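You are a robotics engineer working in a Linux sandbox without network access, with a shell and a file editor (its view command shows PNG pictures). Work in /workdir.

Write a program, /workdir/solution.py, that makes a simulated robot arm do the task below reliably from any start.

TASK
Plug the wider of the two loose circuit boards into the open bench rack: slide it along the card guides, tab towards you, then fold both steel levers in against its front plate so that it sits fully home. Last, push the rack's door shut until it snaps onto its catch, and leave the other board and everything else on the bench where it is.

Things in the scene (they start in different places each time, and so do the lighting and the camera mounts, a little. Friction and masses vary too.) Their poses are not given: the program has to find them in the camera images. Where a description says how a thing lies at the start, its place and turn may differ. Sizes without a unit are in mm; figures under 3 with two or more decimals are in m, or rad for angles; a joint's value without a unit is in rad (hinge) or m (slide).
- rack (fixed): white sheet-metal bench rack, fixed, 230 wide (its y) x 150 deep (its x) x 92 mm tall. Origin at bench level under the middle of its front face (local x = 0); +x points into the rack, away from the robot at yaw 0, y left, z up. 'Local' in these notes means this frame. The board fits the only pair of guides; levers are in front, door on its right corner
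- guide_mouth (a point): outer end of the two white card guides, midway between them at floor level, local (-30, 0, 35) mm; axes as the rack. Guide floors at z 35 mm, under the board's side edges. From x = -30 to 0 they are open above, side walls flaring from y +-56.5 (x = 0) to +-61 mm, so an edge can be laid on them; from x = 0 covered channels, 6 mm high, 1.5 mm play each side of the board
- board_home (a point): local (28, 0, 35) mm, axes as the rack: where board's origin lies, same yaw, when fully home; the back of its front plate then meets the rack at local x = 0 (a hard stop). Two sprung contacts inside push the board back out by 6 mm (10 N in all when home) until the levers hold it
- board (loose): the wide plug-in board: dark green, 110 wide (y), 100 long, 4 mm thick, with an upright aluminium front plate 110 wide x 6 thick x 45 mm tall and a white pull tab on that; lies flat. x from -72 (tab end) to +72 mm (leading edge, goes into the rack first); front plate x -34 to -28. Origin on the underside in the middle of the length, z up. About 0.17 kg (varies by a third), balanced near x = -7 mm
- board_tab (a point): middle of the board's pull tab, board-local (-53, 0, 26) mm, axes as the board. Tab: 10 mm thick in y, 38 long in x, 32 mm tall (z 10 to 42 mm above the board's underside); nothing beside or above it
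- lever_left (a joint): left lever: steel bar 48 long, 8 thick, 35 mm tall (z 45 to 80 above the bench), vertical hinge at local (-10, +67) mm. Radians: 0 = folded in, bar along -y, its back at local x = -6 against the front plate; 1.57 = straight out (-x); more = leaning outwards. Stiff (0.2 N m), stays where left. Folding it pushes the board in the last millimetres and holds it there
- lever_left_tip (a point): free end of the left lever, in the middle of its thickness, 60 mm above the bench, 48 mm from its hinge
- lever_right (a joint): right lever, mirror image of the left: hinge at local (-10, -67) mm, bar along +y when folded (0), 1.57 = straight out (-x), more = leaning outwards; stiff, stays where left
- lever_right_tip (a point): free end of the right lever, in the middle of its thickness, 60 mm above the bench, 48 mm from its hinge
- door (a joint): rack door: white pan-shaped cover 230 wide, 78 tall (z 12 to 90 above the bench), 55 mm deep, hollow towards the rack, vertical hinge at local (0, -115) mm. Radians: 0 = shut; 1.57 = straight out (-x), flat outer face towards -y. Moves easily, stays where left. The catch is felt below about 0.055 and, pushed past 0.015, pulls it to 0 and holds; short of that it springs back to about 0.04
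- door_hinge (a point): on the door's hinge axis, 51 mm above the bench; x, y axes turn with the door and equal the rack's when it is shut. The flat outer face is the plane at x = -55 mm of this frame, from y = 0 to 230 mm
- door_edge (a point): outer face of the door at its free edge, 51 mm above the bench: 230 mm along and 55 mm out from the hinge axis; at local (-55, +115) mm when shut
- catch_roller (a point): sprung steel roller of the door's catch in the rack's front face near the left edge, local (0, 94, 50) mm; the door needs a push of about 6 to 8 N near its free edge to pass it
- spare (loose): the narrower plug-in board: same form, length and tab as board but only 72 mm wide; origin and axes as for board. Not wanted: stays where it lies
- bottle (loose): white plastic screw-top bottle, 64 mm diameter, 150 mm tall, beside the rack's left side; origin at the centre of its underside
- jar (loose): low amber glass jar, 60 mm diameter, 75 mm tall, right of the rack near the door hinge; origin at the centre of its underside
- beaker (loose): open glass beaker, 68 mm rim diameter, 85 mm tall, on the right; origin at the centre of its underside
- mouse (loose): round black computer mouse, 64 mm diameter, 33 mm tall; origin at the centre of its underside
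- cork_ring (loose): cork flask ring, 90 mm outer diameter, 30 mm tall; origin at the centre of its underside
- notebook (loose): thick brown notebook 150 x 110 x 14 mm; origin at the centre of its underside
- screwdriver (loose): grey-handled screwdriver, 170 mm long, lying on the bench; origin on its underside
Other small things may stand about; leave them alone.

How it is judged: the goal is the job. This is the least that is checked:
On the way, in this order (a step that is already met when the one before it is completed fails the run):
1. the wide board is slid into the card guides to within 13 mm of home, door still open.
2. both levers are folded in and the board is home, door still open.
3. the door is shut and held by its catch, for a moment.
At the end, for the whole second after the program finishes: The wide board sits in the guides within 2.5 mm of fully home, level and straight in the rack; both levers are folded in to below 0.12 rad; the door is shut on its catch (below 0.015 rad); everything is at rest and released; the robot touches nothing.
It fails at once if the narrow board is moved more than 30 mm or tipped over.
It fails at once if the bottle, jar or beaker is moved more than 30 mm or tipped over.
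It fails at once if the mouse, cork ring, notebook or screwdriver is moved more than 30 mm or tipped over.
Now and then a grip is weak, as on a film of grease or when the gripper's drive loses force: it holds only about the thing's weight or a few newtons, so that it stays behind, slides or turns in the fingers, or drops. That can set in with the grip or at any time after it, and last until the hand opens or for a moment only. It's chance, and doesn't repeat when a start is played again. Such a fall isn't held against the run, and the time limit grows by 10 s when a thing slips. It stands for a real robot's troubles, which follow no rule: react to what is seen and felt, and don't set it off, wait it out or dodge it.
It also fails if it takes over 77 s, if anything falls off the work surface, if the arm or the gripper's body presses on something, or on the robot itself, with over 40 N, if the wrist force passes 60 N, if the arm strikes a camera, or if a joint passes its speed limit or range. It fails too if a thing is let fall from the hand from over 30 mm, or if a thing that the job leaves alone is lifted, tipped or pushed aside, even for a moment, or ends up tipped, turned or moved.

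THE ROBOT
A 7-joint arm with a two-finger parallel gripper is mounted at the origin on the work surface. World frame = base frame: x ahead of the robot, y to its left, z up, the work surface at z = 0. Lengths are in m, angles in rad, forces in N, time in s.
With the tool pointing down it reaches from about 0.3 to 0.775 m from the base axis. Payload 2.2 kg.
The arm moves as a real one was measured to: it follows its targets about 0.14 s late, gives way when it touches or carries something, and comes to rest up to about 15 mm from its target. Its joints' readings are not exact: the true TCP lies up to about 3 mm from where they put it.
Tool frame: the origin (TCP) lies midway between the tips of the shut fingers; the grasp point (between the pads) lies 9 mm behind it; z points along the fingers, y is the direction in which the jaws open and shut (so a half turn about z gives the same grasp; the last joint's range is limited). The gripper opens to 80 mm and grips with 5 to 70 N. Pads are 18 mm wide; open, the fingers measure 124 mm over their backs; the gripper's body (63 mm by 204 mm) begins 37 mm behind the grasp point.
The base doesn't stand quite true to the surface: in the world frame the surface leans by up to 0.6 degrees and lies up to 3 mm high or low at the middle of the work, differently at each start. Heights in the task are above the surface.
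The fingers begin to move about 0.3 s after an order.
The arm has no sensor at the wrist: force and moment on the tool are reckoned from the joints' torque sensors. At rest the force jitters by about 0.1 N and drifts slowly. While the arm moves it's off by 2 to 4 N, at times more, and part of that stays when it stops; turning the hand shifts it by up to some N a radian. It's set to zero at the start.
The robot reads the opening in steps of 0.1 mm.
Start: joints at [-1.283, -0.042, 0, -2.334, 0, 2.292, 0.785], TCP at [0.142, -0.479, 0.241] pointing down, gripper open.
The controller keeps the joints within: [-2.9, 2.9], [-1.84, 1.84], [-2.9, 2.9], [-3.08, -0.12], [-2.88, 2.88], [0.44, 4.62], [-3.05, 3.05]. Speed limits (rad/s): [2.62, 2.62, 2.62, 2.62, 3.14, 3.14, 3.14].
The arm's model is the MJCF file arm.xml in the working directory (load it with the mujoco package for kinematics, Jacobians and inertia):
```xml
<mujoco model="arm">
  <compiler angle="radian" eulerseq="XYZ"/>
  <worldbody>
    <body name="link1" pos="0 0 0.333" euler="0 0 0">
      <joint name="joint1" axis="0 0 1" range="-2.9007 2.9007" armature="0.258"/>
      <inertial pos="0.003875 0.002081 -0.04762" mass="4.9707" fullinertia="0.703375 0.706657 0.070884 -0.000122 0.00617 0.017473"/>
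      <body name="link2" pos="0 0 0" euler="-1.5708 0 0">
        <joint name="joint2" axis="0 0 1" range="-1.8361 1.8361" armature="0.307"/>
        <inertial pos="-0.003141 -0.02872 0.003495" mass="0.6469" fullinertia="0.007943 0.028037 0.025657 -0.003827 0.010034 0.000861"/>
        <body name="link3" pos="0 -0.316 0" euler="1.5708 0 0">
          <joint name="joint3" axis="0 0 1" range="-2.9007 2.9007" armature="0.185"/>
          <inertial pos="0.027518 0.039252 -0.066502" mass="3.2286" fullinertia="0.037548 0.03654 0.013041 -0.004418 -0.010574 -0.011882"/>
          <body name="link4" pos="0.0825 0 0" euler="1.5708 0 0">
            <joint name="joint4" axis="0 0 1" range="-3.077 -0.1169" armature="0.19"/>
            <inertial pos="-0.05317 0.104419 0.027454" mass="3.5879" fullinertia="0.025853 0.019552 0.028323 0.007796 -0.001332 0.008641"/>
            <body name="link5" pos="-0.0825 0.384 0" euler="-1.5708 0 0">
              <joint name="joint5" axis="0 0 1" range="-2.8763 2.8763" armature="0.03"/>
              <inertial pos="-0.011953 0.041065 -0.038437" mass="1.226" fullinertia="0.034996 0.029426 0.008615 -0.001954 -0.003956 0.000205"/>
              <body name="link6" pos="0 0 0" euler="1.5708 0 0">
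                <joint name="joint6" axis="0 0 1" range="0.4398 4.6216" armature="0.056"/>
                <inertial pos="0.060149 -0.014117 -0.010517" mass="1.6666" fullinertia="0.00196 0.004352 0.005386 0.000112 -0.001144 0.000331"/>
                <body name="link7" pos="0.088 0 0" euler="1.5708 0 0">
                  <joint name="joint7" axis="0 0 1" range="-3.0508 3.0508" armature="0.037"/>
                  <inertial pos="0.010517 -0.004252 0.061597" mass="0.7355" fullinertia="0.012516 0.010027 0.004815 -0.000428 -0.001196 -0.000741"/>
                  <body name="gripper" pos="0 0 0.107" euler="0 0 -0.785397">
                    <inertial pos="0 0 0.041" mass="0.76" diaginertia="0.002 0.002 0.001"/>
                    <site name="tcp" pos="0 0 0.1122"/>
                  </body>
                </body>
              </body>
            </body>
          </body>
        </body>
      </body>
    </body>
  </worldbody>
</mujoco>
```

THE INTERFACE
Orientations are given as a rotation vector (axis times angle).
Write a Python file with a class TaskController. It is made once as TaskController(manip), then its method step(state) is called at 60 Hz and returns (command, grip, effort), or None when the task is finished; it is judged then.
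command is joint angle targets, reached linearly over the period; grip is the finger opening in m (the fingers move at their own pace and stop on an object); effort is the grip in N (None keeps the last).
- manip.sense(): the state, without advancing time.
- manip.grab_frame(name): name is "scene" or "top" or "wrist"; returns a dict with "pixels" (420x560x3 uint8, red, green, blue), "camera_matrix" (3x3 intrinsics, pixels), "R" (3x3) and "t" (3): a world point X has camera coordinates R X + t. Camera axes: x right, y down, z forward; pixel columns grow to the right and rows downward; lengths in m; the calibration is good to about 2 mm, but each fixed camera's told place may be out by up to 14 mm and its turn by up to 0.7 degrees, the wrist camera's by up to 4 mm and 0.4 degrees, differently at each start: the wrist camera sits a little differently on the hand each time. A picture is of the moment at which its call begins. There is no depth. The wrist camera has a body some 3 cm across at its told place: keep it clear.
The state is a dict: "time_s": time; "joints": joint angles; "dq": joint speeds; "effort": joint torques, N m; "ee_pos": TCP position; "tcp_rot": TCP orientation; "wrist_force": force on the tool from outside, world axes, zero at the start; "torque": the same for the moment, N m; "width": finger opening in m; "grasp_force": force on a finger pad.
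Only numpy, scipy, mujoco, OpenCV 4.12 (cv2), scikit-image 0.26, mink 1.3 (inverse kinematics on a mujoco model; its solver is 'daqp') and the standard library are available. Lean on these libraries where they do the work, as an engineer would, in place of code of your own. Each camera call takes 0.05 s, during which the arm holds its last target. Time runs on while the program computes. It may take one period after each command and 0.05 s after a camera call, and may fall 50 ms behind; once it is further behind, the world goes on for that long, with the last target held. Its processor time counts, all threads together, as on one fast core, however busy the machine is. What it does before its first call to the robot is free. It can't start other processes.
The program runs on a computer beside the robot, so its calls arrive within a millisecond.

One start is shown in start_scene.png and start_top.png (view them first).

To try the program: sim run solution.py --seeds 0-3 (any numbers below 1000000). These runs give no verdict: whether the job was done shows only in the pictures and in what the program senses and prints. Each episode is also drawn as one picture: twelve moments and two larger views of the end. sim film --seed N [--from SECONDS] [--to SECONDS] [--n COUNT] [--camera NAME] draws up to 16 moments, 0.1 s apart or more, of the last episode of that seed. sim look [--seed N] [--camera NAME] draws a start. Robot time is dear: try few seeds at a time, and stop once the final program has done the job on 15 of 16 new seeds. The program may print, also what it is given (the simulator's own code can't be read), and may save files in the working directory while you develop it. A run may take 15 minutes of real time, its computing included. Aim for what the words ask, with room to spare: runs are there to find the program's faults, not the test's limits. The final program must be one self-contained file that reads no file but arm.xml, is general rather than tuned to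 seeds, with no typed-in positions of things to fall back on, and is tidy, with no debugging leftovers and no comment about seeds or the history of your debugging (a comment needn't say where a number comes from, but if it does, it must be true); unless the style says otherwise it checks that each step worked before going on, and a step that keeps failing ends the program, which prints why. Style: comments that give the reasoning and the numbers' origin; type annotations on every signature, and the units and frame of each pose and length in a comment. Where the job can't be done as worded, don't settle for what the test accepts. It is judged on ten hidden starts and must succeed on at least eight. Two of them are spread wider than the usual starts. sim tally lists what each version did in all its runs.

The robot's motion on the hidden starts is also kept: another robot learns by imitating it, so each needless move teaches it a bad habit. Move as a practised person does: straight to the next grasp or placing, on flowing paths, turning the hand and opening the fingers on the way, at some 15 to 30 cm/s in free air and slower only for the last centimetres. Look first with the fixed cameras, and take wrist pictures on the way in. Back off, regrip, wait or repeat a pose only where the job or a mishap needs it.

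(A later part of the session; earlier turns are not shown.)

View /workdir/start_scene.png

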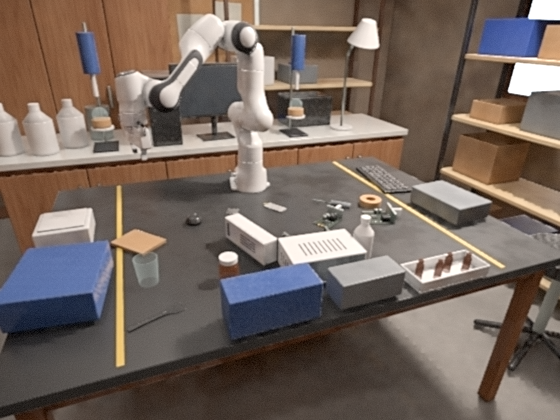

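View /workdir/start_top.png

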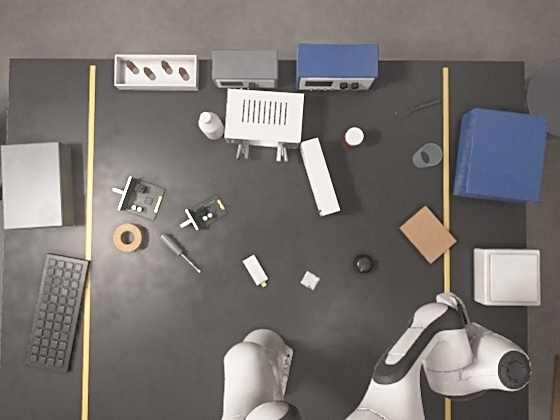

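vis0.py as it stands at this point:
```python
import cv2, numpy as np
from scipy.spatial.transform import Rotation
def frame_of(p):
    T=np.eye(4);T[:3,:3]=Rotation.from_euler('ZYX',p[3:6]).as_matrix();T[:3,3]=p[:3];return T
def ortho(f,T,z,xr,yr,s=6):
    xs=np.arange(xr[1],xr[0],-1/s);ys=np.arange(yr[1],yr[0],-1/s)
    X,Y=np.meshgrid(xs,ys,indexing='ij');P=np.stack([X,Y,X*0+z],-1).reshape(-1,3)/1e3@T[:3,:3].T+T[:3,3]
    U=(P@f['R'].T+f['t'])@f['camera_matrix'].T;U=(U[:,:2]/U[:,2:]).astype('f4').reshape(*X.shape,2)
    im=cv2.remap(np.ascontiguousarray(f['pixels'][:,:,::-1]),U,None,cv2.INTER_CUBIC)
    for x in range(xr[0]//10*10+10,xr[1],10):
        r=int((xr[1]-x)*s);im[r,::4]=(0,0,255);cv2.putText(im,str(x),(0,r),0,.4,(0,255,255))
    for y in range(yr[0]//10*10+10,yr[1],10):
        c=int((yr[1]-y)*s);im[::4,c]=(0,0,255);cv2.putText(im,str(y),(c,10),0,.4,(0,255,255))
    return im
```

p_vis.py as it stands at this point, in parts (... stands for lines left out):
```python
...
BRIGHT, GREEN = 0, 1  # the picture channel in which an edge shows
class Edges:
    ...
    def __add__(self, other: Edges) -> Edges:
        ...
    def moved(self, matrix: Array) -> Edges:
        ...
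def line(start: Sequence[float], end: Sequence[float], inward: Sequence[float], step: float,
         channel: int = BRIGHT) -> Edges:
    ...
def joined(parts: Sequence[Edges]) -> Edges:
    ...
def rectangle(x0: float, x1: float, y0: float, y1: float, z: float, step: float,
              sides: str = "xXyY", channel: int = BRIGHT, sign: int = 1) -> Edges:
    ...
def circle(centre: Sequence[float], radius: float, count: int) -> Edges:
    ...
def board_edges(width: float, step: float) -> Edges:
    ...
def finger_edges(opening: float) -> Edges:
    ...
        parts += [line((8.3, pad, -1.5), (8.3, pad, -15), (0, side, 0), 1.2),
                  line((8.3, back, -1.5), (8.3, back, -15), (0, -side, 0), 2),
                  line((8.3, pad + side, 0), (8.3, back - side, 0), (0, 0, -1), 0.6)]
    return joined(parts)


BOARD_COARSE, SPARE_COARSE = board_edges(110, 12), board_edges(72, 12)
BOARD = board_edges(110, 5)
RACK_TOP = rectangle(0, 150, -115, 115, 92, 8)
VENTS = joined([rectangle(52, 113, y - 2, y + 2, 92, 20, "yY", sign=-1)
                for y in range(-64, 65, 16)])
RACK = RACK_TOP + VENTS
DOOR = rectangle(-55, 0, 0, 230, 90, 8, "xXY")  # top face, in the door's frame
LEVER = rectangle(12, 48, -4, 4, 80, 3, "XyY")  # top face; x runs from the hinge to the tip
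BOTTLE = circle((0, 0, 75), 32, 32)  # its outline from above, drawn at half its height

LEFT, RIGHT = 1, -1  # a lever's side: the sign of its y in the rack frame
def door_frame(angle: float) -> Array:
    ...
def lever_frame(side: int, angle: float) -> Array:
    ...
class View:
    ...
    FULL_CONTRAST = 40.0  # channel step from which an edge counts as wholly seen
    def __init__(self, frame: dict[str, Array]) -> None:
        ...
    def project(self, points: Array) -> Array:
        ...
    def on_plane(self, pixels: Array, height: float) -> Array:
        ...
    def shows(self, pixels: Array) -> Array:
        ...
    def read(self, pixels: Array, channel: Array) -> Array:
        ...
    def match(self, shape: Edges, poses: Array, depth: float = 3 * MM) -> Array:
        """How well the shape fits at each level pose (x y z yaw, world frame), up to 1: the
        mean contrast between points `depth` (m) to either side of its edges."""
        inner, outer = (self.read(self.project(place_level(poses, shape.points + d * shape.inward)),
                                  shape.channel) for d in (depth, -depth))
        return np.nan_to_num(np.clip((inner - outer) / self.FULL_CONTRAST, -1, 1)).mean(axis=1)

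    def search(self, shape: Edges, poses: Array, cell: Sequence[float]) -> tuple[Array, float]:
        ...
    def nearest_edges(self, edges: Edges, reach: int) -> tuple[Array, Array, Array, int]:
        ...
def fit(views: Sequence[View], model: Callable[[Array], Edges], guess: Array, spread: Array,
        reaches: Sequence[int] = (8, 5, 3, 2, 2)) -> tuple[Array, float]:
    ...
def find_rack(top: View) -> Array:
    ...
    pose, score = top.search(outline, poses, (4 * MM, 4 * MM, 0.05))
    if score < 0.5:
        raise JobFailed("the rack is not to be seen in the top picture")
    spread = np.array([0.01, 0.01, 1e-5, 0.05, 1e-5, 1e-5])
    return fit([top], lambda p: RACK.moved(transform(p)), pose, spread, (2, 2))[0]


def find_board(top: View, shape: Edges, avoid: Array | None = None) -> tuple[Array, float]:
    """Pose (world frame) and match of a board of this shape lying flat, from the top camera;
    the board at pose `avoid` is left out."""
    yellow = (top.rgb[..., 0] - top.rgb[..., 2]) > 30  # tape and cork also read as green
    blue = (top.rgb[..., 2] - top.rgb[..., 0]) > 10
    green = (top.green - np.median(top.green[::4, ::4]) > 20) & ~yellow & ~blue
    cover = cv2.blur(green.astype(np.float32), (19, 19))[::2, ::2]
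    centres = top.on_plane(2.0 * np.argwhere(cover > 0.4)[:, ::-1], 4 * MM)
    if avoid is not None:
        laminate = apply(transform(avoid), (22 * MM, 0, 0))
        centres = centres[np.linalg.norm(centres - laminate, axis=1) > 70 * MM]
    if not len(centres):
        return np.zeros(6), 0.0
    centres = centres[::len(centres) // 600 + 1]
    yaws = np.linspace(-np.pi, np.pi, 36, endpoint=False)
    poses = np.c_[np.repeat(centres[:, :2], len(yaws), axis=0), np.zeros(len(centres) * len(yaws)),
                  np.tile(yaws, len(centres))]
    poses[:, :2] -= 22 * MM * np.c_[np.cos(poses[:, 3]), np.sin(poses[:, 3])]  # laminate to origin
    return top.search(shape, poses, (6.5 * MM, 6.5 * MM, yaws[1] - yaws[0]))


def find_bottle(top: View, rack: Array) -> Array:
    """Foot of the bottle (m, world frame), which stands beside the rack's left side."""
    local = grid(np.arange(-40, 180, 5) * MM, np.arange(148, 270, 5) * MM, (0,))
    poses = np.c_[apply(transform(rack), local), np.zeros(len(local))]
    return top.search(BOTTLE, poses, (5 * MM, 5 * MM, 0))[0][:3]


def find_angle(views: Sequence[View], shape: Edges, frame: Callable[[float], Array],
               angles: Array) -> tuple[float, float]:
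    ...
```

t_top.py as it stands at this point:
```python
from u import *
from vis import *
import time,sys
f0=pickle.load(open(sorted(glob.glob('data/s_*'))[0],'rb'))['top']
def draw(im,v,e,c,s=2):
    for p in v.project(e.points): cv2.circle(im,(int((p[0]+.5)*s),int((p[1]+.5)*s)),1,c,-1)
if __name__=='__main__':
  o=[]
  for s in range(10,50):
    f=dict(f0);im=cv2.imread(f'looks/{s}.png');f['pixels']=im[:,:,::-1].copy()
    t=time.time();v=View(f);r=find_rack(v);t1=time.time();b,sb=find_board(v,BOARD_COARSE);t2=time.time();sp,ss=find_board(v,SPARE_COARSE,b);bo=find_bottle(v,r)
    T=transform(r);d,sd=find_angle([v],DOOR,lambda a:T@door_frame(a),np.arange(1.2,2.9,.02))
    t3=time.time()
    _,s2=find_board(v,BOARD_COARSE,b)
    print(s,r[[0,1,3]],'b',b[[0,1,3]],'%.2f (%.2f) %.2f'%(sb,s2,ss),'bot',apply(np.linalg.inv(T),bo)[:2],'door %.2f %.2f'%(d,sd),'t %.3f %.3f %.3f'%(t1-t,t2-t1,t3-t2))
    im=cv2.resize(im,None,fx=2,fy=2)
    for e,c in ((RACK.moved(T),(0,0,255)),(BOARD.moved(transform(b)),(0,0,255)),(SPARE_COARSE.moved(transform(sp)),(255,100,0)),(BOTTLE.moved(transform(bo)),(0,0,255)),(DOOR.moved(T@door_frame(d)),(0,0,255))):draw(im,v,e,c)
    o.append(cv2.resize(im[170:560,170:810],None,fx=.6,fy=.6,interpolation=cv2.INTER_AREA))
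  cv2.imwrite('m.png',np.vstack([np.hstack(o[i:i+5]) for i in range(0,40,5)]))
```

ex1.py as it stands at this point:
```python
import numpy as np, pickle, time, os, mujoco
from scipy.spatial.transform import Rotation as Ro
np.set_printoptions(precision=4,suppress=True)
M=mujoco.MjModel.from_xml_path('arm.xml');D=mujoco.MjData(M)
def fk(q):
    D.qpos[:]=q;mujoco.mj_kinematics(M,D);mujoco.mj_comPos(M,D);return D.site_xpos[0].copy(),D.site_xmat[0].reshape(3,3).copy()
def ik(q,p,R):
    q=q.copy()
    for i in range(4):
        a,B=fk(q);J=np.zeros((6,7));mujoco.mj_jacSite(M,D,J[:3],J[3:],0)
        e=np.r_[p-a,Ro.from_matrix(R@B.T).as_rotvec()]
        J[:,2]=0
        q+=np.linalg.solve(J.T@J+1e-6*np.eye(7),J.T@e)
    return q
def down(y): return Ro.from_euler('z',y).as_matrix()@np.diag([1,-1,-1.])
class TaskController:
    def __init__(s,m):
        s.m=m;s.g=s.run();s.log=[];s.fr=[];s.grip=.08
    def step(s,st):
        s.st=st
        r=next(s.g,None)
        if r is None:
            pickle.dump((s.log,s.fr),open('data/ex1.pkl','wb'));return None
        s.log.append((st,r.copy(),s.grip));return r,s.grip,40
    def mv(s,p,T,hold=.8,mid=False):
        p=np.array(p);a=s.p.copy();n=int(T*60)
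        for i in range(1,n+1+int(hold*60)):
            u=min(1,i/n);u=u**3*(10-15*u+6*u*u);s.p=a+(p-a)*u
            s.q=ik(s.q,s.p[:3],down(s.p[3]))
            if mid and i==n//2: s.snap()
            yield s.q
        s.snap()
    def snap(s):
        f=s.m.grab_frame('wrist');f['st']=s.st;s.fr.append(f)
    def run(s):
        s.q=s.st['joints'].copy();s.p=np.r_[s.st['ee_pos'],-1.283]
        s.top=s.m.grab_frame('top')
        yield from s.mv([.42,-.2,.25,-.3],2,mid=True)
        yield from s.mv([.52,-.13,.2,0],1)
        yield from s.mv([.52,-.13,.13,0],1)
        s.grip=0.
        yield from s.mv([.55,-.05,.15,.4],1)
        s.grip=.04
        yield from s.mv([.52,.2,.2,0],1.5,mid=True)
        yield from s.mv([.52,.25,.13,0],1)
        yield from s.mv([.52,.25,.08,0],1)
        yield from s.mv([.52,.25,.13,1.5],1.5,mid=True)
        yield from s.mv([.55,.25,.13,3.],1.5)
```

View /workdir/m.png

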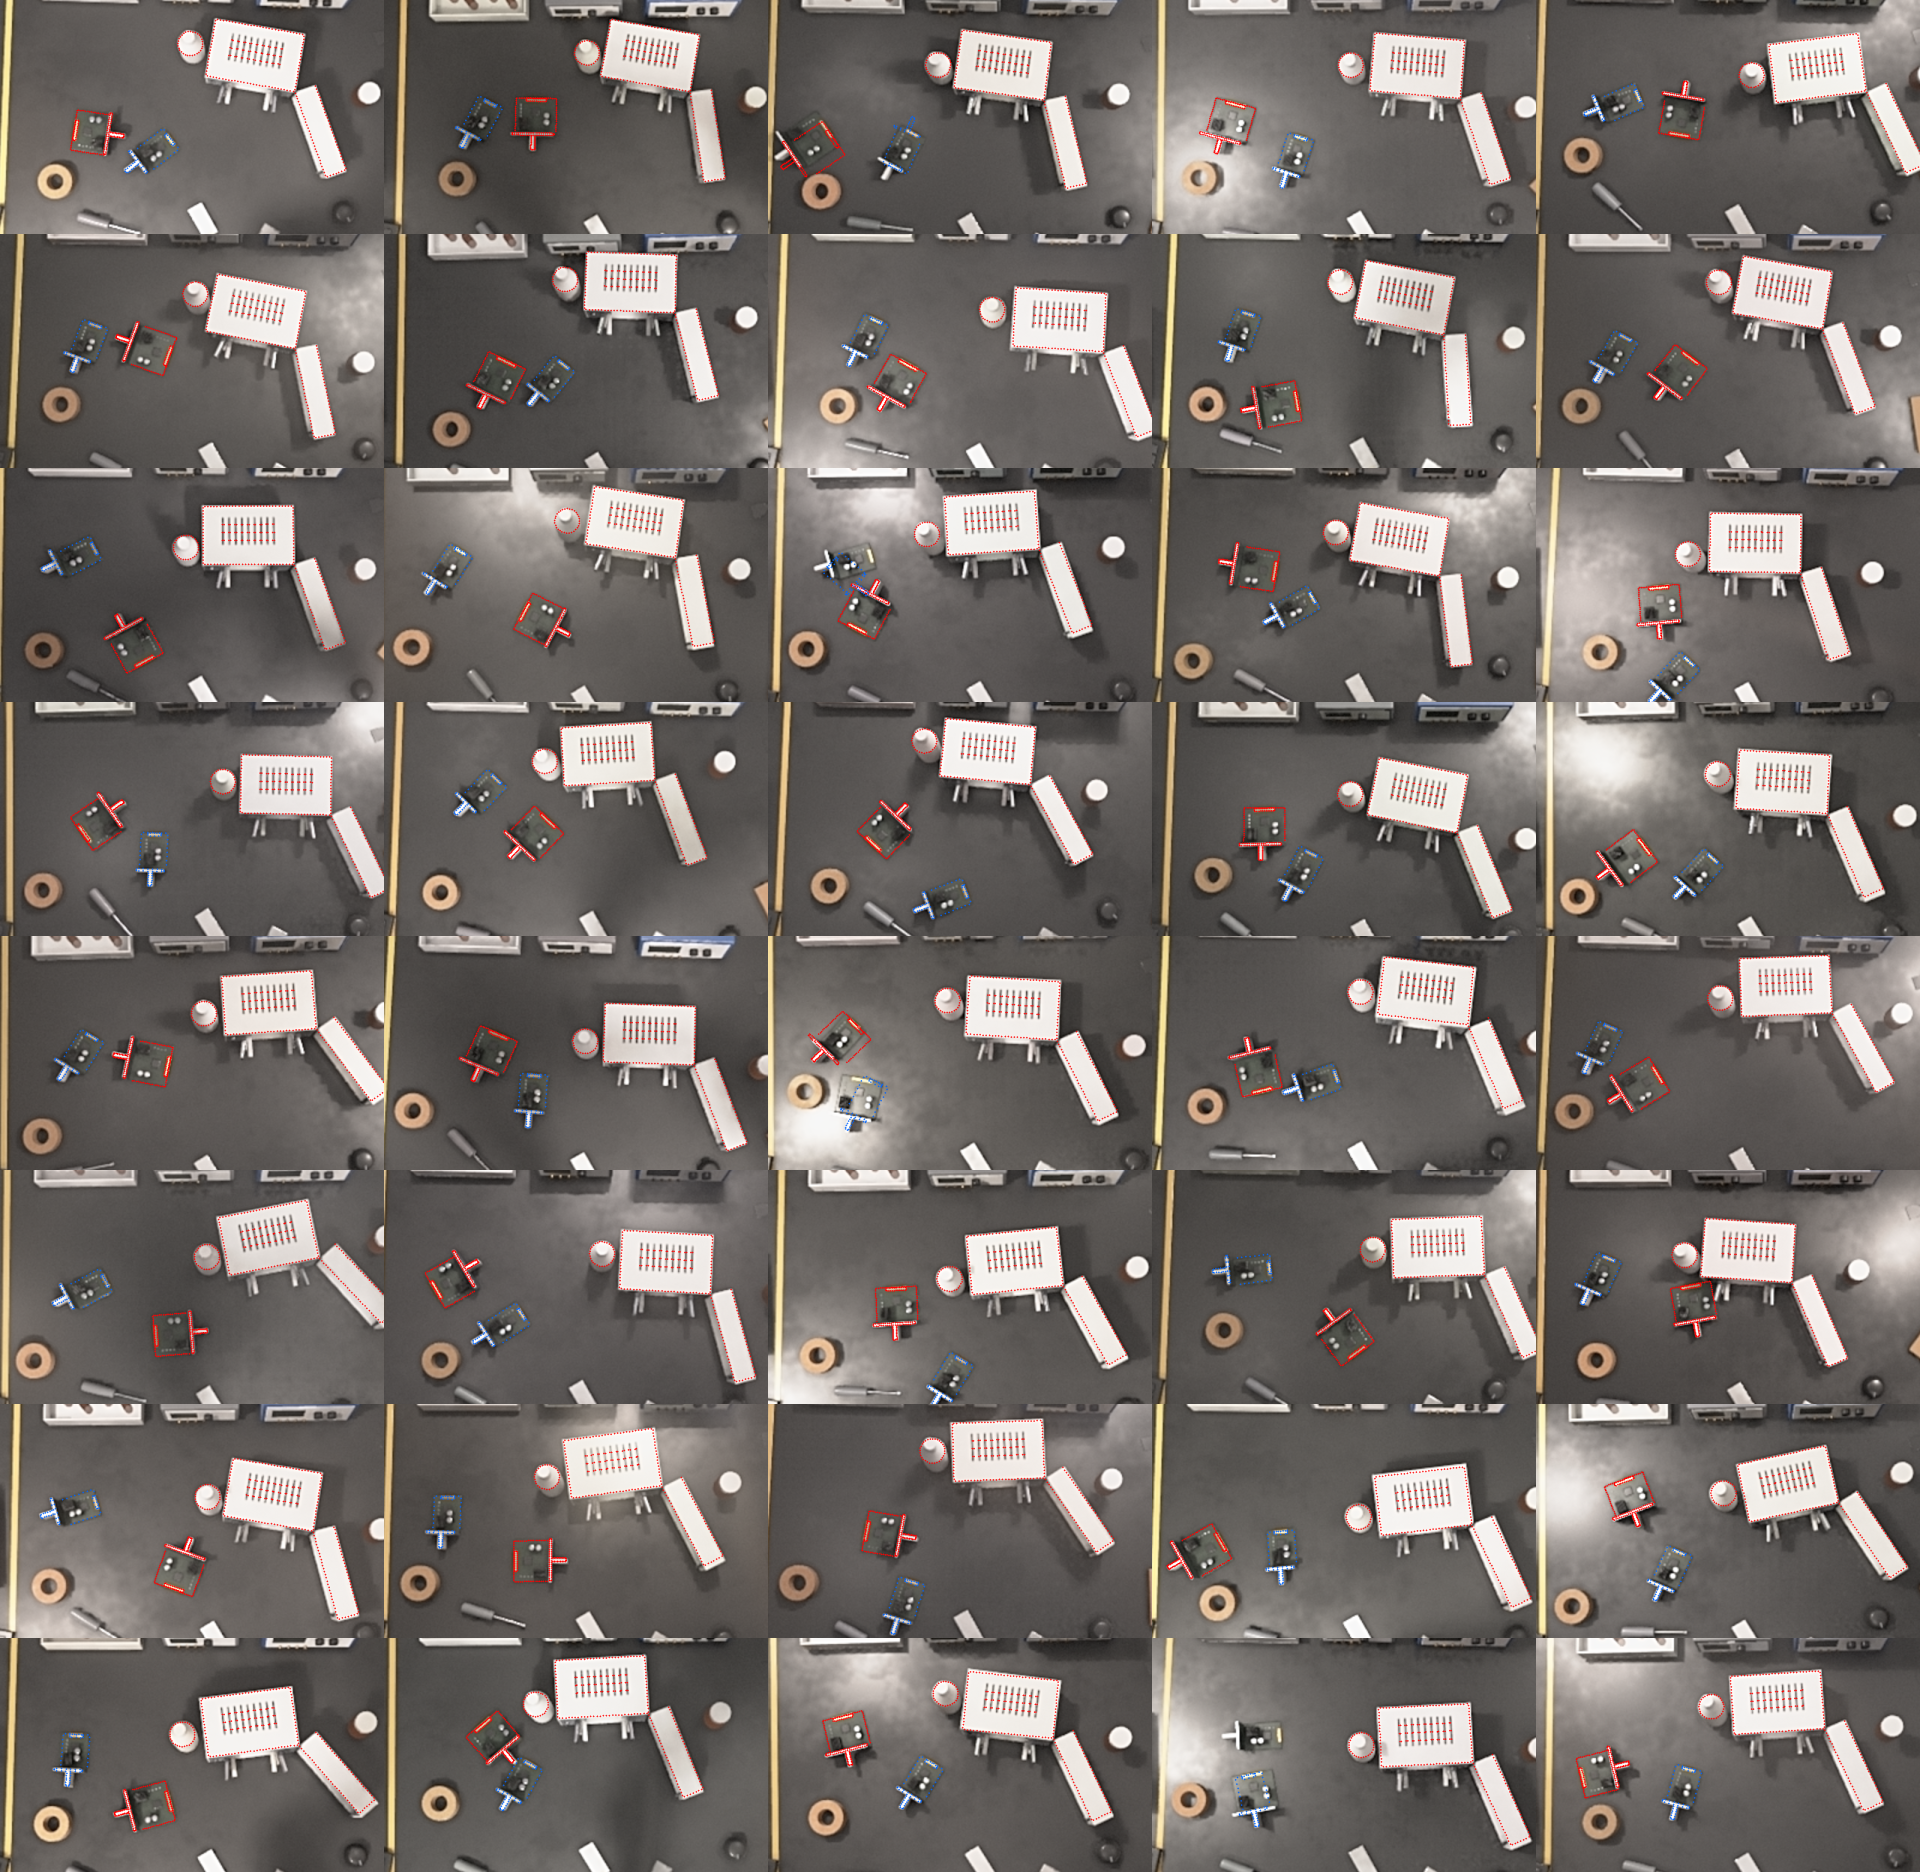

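```bash
cd /workdir; python - <<'E'
s=open('p_vis.py').read()
a=s.index('def find_board(');b=s.index('def find_bottle')
s=s[:a]+'''def find_boards(top: View) -> tuple[Array | None, Array | None]:
    """Poses (world frame) of the wide and of the narrow board from the top camera; None for
    one that is not seen lying flat."""
    # Candidates are the patches that are greener than the bench around them.
    green = np.clip(top.green[::2, ::2] + 100, 0, 255).astype(np.uint8)
    red, _, blue = cv2.split(top.rgb[::2, ::2])
    neutral = abs(red - blue) < 0.2 * red + 10  # tape and cork would also pass as green
    patches = (cv2.subtract(green, cv2.medianBlur(green, 41)) > 14) & neutral
    cover = cv2.blur(patches.astype(np.float32), (9, 9))
    centres = top.on_plane(2.0 * np.argwhere(cover > 0.35)[:, ::-1], 4 * MM)[:, :2]
    centres = centres[(np.linalg.norm(centres, axis=1) < 0.9) & (centres[:, 0] > 0)]
    yaws = np.linspace(-np.pi, np.pi, 36, endpoint=False)
    middles = np.array([(x, y, 0, yaw) for x, y in centres for yaw in yaws]).reshape(-1, 4)

    def best(shape: Edges, taken: Array | None) -> Array | None:
        """Best pose for the shape, away from the board at pose `taken` (world frame)."""
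        poses = middles.copy()
        if taken is not None:
            middle = apply(transform(taken), LAMINATE_MIDDLE)[:2]
            poses = poses[np.linalg.norm(poses[:, :2] - middle, axis=1) > 70 * MM]
        if not len(poses):
            return None
        poses[:, :3] = place_level(poses, -LAMINATE_MIDDLE[None])[:, 0]
        pose, score = top.search(shape, poses, (6.5 * MM, 6.5 * MM, yaws[1] - yaws[0]))
        return pose if score > 0.42 else None  # boards score about 0.75, bare clutter 0.3

    wide = best(BOARD_COARSE, None)
    # The wide shape also half fits the narrow board, but then the narrow shape fits better.
    if wide is not None and (top.match(SPARE_COARSE, wide[None, :4])
                             > top.match(BOARD_COARSE, wide[None, :4])):
        return best(BOARD_COARSE, wide), wide
    return wide, best(SPARE_COARSE, wide)


'''+s[b:]
s=s.replace('BOARD = board_edges(110, 5)\n','BOARD = board_edges(110, 5)\nLAMINATE_MIDDLE = np.array([22, 0, 0]) * MM  # board frame\n')
s=s.replace('''        inner, outer = (self.read(self.project(place_level(poses, shape.points + d * shape.inward)),
                                  shape.channel) for d in (depth, -depth))''','''        if len(poses) > 2000:  # in batches that fit the processor's cache and OpenCV's limits
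            return np.concatenate([self.match(shape, batch, depth)
                                   for batch in np.array_split(poses, len(poses) // 1000)])
        inner, outer = (self.read(self.project(place_level(poses, shape.points + d * shape.inward)),
                                  shape.channel) for d in (depth, -depth))''')
open('p_vis.py','w').write(s)
s=open('t_top.py').read()
s=s.replace("b,sb=find_board(v,BOARD_COARSE);t2=time.time();sp,ss=find_board(v,SPARE_COARSE,b);","b,sp=find_boards(v);t2=time.time();sb=v.match(BOARD_COARSE,b[None,:4])[0];ss=v.match(SPARE_COARSE,sp[None,:4])[0];").replace("_,s2=find_board(v,BOARD_COARSE,b)","s2=v.match(SPARE_COARSE,b[None,:4])[0]")
open('t_top.py','w').write(s)
E
cat p_head.py p_vis.py > vis.py; python t_top.py | cut -d' ' -f1,2- | awk '{print}' | sed 's/.*\] b/b/' | head -40
cat > t_w.py <<'E'
from t_top import *
from vis0 import ortho
log,fr=pickle.load(open('data/ex1.pkl','rb'))
def tool(st):
    T=np.eye(4);T[:3,:3]=Rotation.from_rotvec(st['tcp_rot']).as_matrix();T[:3,3]=st['ee_pos'];return T
def cal(f,st):
    v=View(f);T=tool(st);E=finger_edges(st['width'])
    return fit([v],lambda s:E.moved(T@transform(-s)),np.zeros(3),np.ones(3)*.004,(18,12,6,3,2))
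for p in sorted(glob.glob('data/s_*')):
    d=pickle.load(open(p,'rb'));s,sh=cal(d['wrist'],d['st']);print(s*1e3,sh)
S=[]
for f in fr:
    s,sh=cal(f,f['st']);print(f['st']['width'],s*1e3,sh);S.append(s)
S=np.median(S,0)
for f in fr: f['t']=f['t']-f['R']@tool(f['st'])[:3,:3]@S
V=[View(f) for f in fr];o=[]
for i in range(6,12):
    g=np.array([.58,.255,0,.02,0,0]);t=time.time()
    g,sc=V[i].search(BOARD_COARSE,g[:4]+grid(np.arange(-12,13,4)*MM,np.arange(-12,13,4)*MM,[0],[-.05,0,.05]),(.004,.004,.05));t1=time.time()
    p,sh=fit([V[i]],lambda p:BOARD.moved(transform(p)),g,np.array([.01,.01,.01,.1,.02,.02]));print(i,p,sc,sh,t1-t,time.time()-t1)
    im=cv2.resize(fr[i]['pixels'][:,:,::-1],None,fx=2,fy=2);draw(im,V[i],BOARD.moved(transform(p)),(0,0,255));o.append(im)
cv2.imwrite('m.png',np.vstack([np.hstack(o[i:i+2]) for i in (0,2)]))
r,sh=fit([V[i] for i in (2,4,5)],lambda p:RACK.moved(transform(p)),np.array([.625,-.115,0,.02,0,0]),np.array([.01,.01,.003,.1,.005,.005]),(20,15,8,4,2,2));print(r,sh)
cv2.imwrite('m2.png',np.vstack([ortho(fr[i],transform(r),z,(-70,10),(-120,120)) for i,z in ((2,35),(3,35),(3,80),(4,86))]))
E
python t_w.py
```

View /workdir/m.png

View /workdir/m2.png

```text
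b [0.5264 0.3158 1.4399] 0.79 (0.58) 0.80 bot [0.0804 0.1703] door 2.08 0.46 t 0.060 0.252 0.013
b [0.5541 0.178  0.    ] 0.74 (0.52) 0.73 bot [0.0581 0.1619] door 1.88 0.92 t 0.045 0.195 0.012
b [ 0.4987  0.4863 -0.9512] 0.76 (0.52) 0.75 bot [0.0561 0.1654] door 1.94 0.80 t 0.043 0.259 0.012
b [ 0.5396  0.3805 -0.2443] 0.75 (0.53) 0.77 bot [0.0659 0.1703] door 1.98 0.77 t 0.042 0.255 0.011
b [0.5919 0.1909 2.9932] 0.75 (0.54) 0.75 bot [0.0821 0.1685] door 1.88 0.88 t 0.042 0.532 0.011
b [ 0.583   0.1977 -1.8937] 0.74 (0.52) 0.74 bot [0.0922 0.1621] door 1.96 0.66 t 0.039 0.110 0.012
b [ 0.4821  0.2852 -0.4276] 0.76 (0.53) 0.76 bot [0.0812 0.1688] door 1.85 0.74 t 0.043 0.221 0.011
b [ 0.4746  0.2399 -0.48  ] 0.79 (0.58) 0.77 bot [0.0938 0.1729] door 1.99 0.65 t 0.038 0.265 0.011
b [ 0.4251  0.2603 -1.3701] 0.81 (0.54) 0.76 bot [0.0873 0.1714] door 1.81 0.29 t 0.039 0.131 0.011
b [ 0.501   0.2113 -0.6283] 0.75 (0.53) 0.74 bot [0.0774 0.1668] door 2.10 0.78 t 0.039 0.225 0.011
b [ 0.4257  0.227  -2.618 ] 0.75 (0.52) 0.72 bot [0.048 0.16 ] door 1.90 0.83 t 0.038 0.140 0.011
b [0.4713 0.1459 1.117 ] 0.77 (0.53) 0.76 bot [0.0557 0.1731] door 1.91 0.57 t 0.040 0.126 0.011
b [0.5146 0.3145 2.6878] 0.80 (0.59) 0.75 bot [0.0607 0.1679] door 1.87 0.40 t 0.037 0.397 0.011
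b [ 0.6193  0.325  -1.7017] 0.77 (0.52) 0.76 bot [0.0683 0.1655] door 1.86 0.98 t 0.037 0.112 0.011
b [0.4984 0.2494 0.1047] 0.79 (0.58) 0.79 bot [0.0477 0.173 ] door 1.89 0.32 t 0.038 0.238 0.011
b [0.5703 0.3052 2.2427] 0.74 (0.56) 0.75 bot [0.083 0.161] door 2.03 0.97 t 0.037 0.263 0.011
b [ 0.52    0.1912 -0.7418] 0.77 (0.51) 0.72 bot [0.0707 0.1629] door 1.86 0.91 t 0.037 0.202 0.011
b [0.5545 0.2574 2.3998] 0.78 (0.57) 0.77 bot [0.0913 0.1669] door 2.16 0.75 t 0.040 0.113 0.011
b [0.5311 0.2823 0.0698] 0.77 (0.55) 0.77 bot [0.0473 0.1705] door 2.15 0.82 t 0.040 0.538 0.012
b [ 0.4548  0.3456 -0.9163] 0.79 (0.57) 0.77 bot [0.09  0.168] door 2.03 0.52 t 0.038 0.240 0.011
b [ 0.5494  0.2019 -1.7453] 0.78 (0.56) 0.74 bot [0.0622 0.167 ] door 2.14 0.77 t 0.038 0.148 0.012
b [ 0.5594  0.3072 -0.3927] 0.73 (0.53) 0.75 bot [0.0538 0.163 ] door 1.96 0.89 t 0.038 0.178 0.012
b [ 0.4303  0.3431 -0.1745] 0.60 (0.45) 0.77 bot [0.0869 0.1693] door 2.10 0.37 t 0.040 0.152 0.011
b [ 0.5361  0.305  -2.8885] 0.81 (0.61) 0.75 bot [0.0564 0.1669] door 2.07 0.71 t 0.040 0.150 0.012
b [ 0.4769  0.3147 -1.0036] 0.75 (0.52) 0.73 bot [0.0538 0.1688] door 2.02 0.94 t 0.040 0.117 0.012
b [0.4489 0.0971 1.6668] 0.74 (0.55) 0.71 bot [0.06  0.163] door 2.12 0.52 t 0.041 0.240 0.012
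b [0.5975 0.388  2.1206] 0.75 (0.59) 0.74 bot [0.0899 0.1642] door 1.89 0.82 t 0.041 0.125 0.012
b [0.5009 0.2377 0.0698] 0.78 (0.54) 0.76 bot [0.0482 0.1695] door 1.98 0.54 t 0.041 0.297 0.013
b [ 0.4528  0.0726 -2.4871] 0.75 (0.54) 0.75 bot [0.0782 0.1659] door 1.95 0.75 t 0.042 0.199 0.011
b [0.5099 0.1575 0.2007] 0.73 (0.52) 0.75 bot [0.055 0.163] door 2.04 0.74 t 0.040 0.100 0.012
b [0.4579 0.0935 2.8187] 0.80 (0.58) 0.77 bot [0.0441 0.1636] door 2.00 0.62 t 0.041 0.308 0.012
b [0.4661 0.1625 1.597 ] 0.76 (0.53) 0.74 bot [0.067  0.1715] door 1.91 0.75 t 0.040 0.209 0.012
b [0.5347 0.2528 1.4224] 0.73 (0.53) 0.74 bot [0.0851 0.17  ] door 2.14 0.65 t 0.041 0.158 0.012
b [ 0.4774  0.457  -1.021 ] 0.78 (0.53) 0.79 bot [0.0549 0.1673] door 1.90 0.37 t 0.043 0.290 0.011
b [0.6196 0.3284 0.3927] 0.76 (0.54) 0.78 bot [0.0886 0.1655] door 1.94 0.58 t 0.040 0.267 0.012
b [ 0.4313  0.1952 -1.2915] 0.77 (0.51) 0.77 bot [0.0694 0.1743] door 2.15 0.75 t 0.042 0.242 0.012
b [0.6034 0.2793 0.7243] 0.76 (0.52) 0.76 bot [0.0437 0.1718] door 1.90 0.66 t 0.043 0.155 0.012
b [0.6088 0.3714 0.2705] 0.78 (0.54) 0.78 bot [0.0918 0.1702] door 2.10 0.63 t 0.040 0.127 0.011
b [0.4505 0.3053 0.2007] 0.76 (0.58) 0.77 bot [0.0608 0.1637] door 1.94 0.66 t 0.041 0.289 0.011
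b [0.5262 0.395  1.8413] 0.79 (0.58) 0.77 bot [0.0794 0.1693] door 1.94 0.49 t 0.039 0.126 0.012
[ 3.541  -2.0142  3.8671] 0.6086956521739131
[-0.0434 -2.0462  5.3672] 0.6222222222222222
[1.6044 0.8045 5.0577] 0.574468085106383
0.079968 [ 0.2299 -1.9166 -0.8009] 0.5
0.079968 [ 0.0093 -1.9421  5.4996] 0.6444444444444445
0.079968 [ 0.0177 -1.9392  5.2845] 0.5777777777777777
0.079968 [ 0.0998 -1.9541  5.2356] 0.6888888888888889
0.000408 [ 1.9503 -2.5385  2.9979] 0.7083333333333334
0.038045999999999996 [ 0.7125 -2.117   4.486 ] 0.3958333333333333
0.039984 [ 0.3145 -1.9289  1.8237] 0.5625
0.039984 [ 0.6206 -2.1805  4.687 ] 0.5625
0.039984 [ 0.5663 -2.1529  4.9002] 0.5833333333333334
0.039984 [ 0.6755 -2.2941  4.5115] 0.6041666666666666
0.039984 [ 0.5043 -2.2893  4.8166] 0.7708333333333334
0.039984 [-0.0746 -2.0629 -0.    ] 0.4166666666666667
6 [ 0.5774  0.258  -0.0029  0.0434 -0.0019  0.0045] 0.7991234064102173 0.875 0.006038665771484375 0.002584695816040039
7 [ 0.578   0.258  -0.0024  0.043  -0.0165  0.004 ] 0.6382052302360535 0.7614678899082569 0.005946636199951172 0.00258636474609375
8 [ 0.5779  0.258  -0.0024  0.0445 -0.0182  0.0023] 0.6220899224281311 0.9150943396226415 0.0058557987213134766 0.002481222152709961
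9 [ 0.5774  0.2578 -0.0032  0.0447 -0.0156 -0.0002] 0.7107056379318237 0.782258064516129 0.005697011947631836 0.00244903564453125
10 [ 0.5769  0.2574 -0.003   0.0443 -0.011  -0.0036] 0.9637685418128967 0.8292682926829268 0.005532503128051758 0.0024509429931640625
11 [ 0.5778  0.2566 -0.0032  0.0443 -0.0167 -0.004 ] 0.9050533175468445 0.7378048780487805 0.005449771881103516 0.0025179386138916016
[ 0.6263 -0.1101 -0.0017 -0.0226  0.0003 -0.0006] 0.11851851851851852
```

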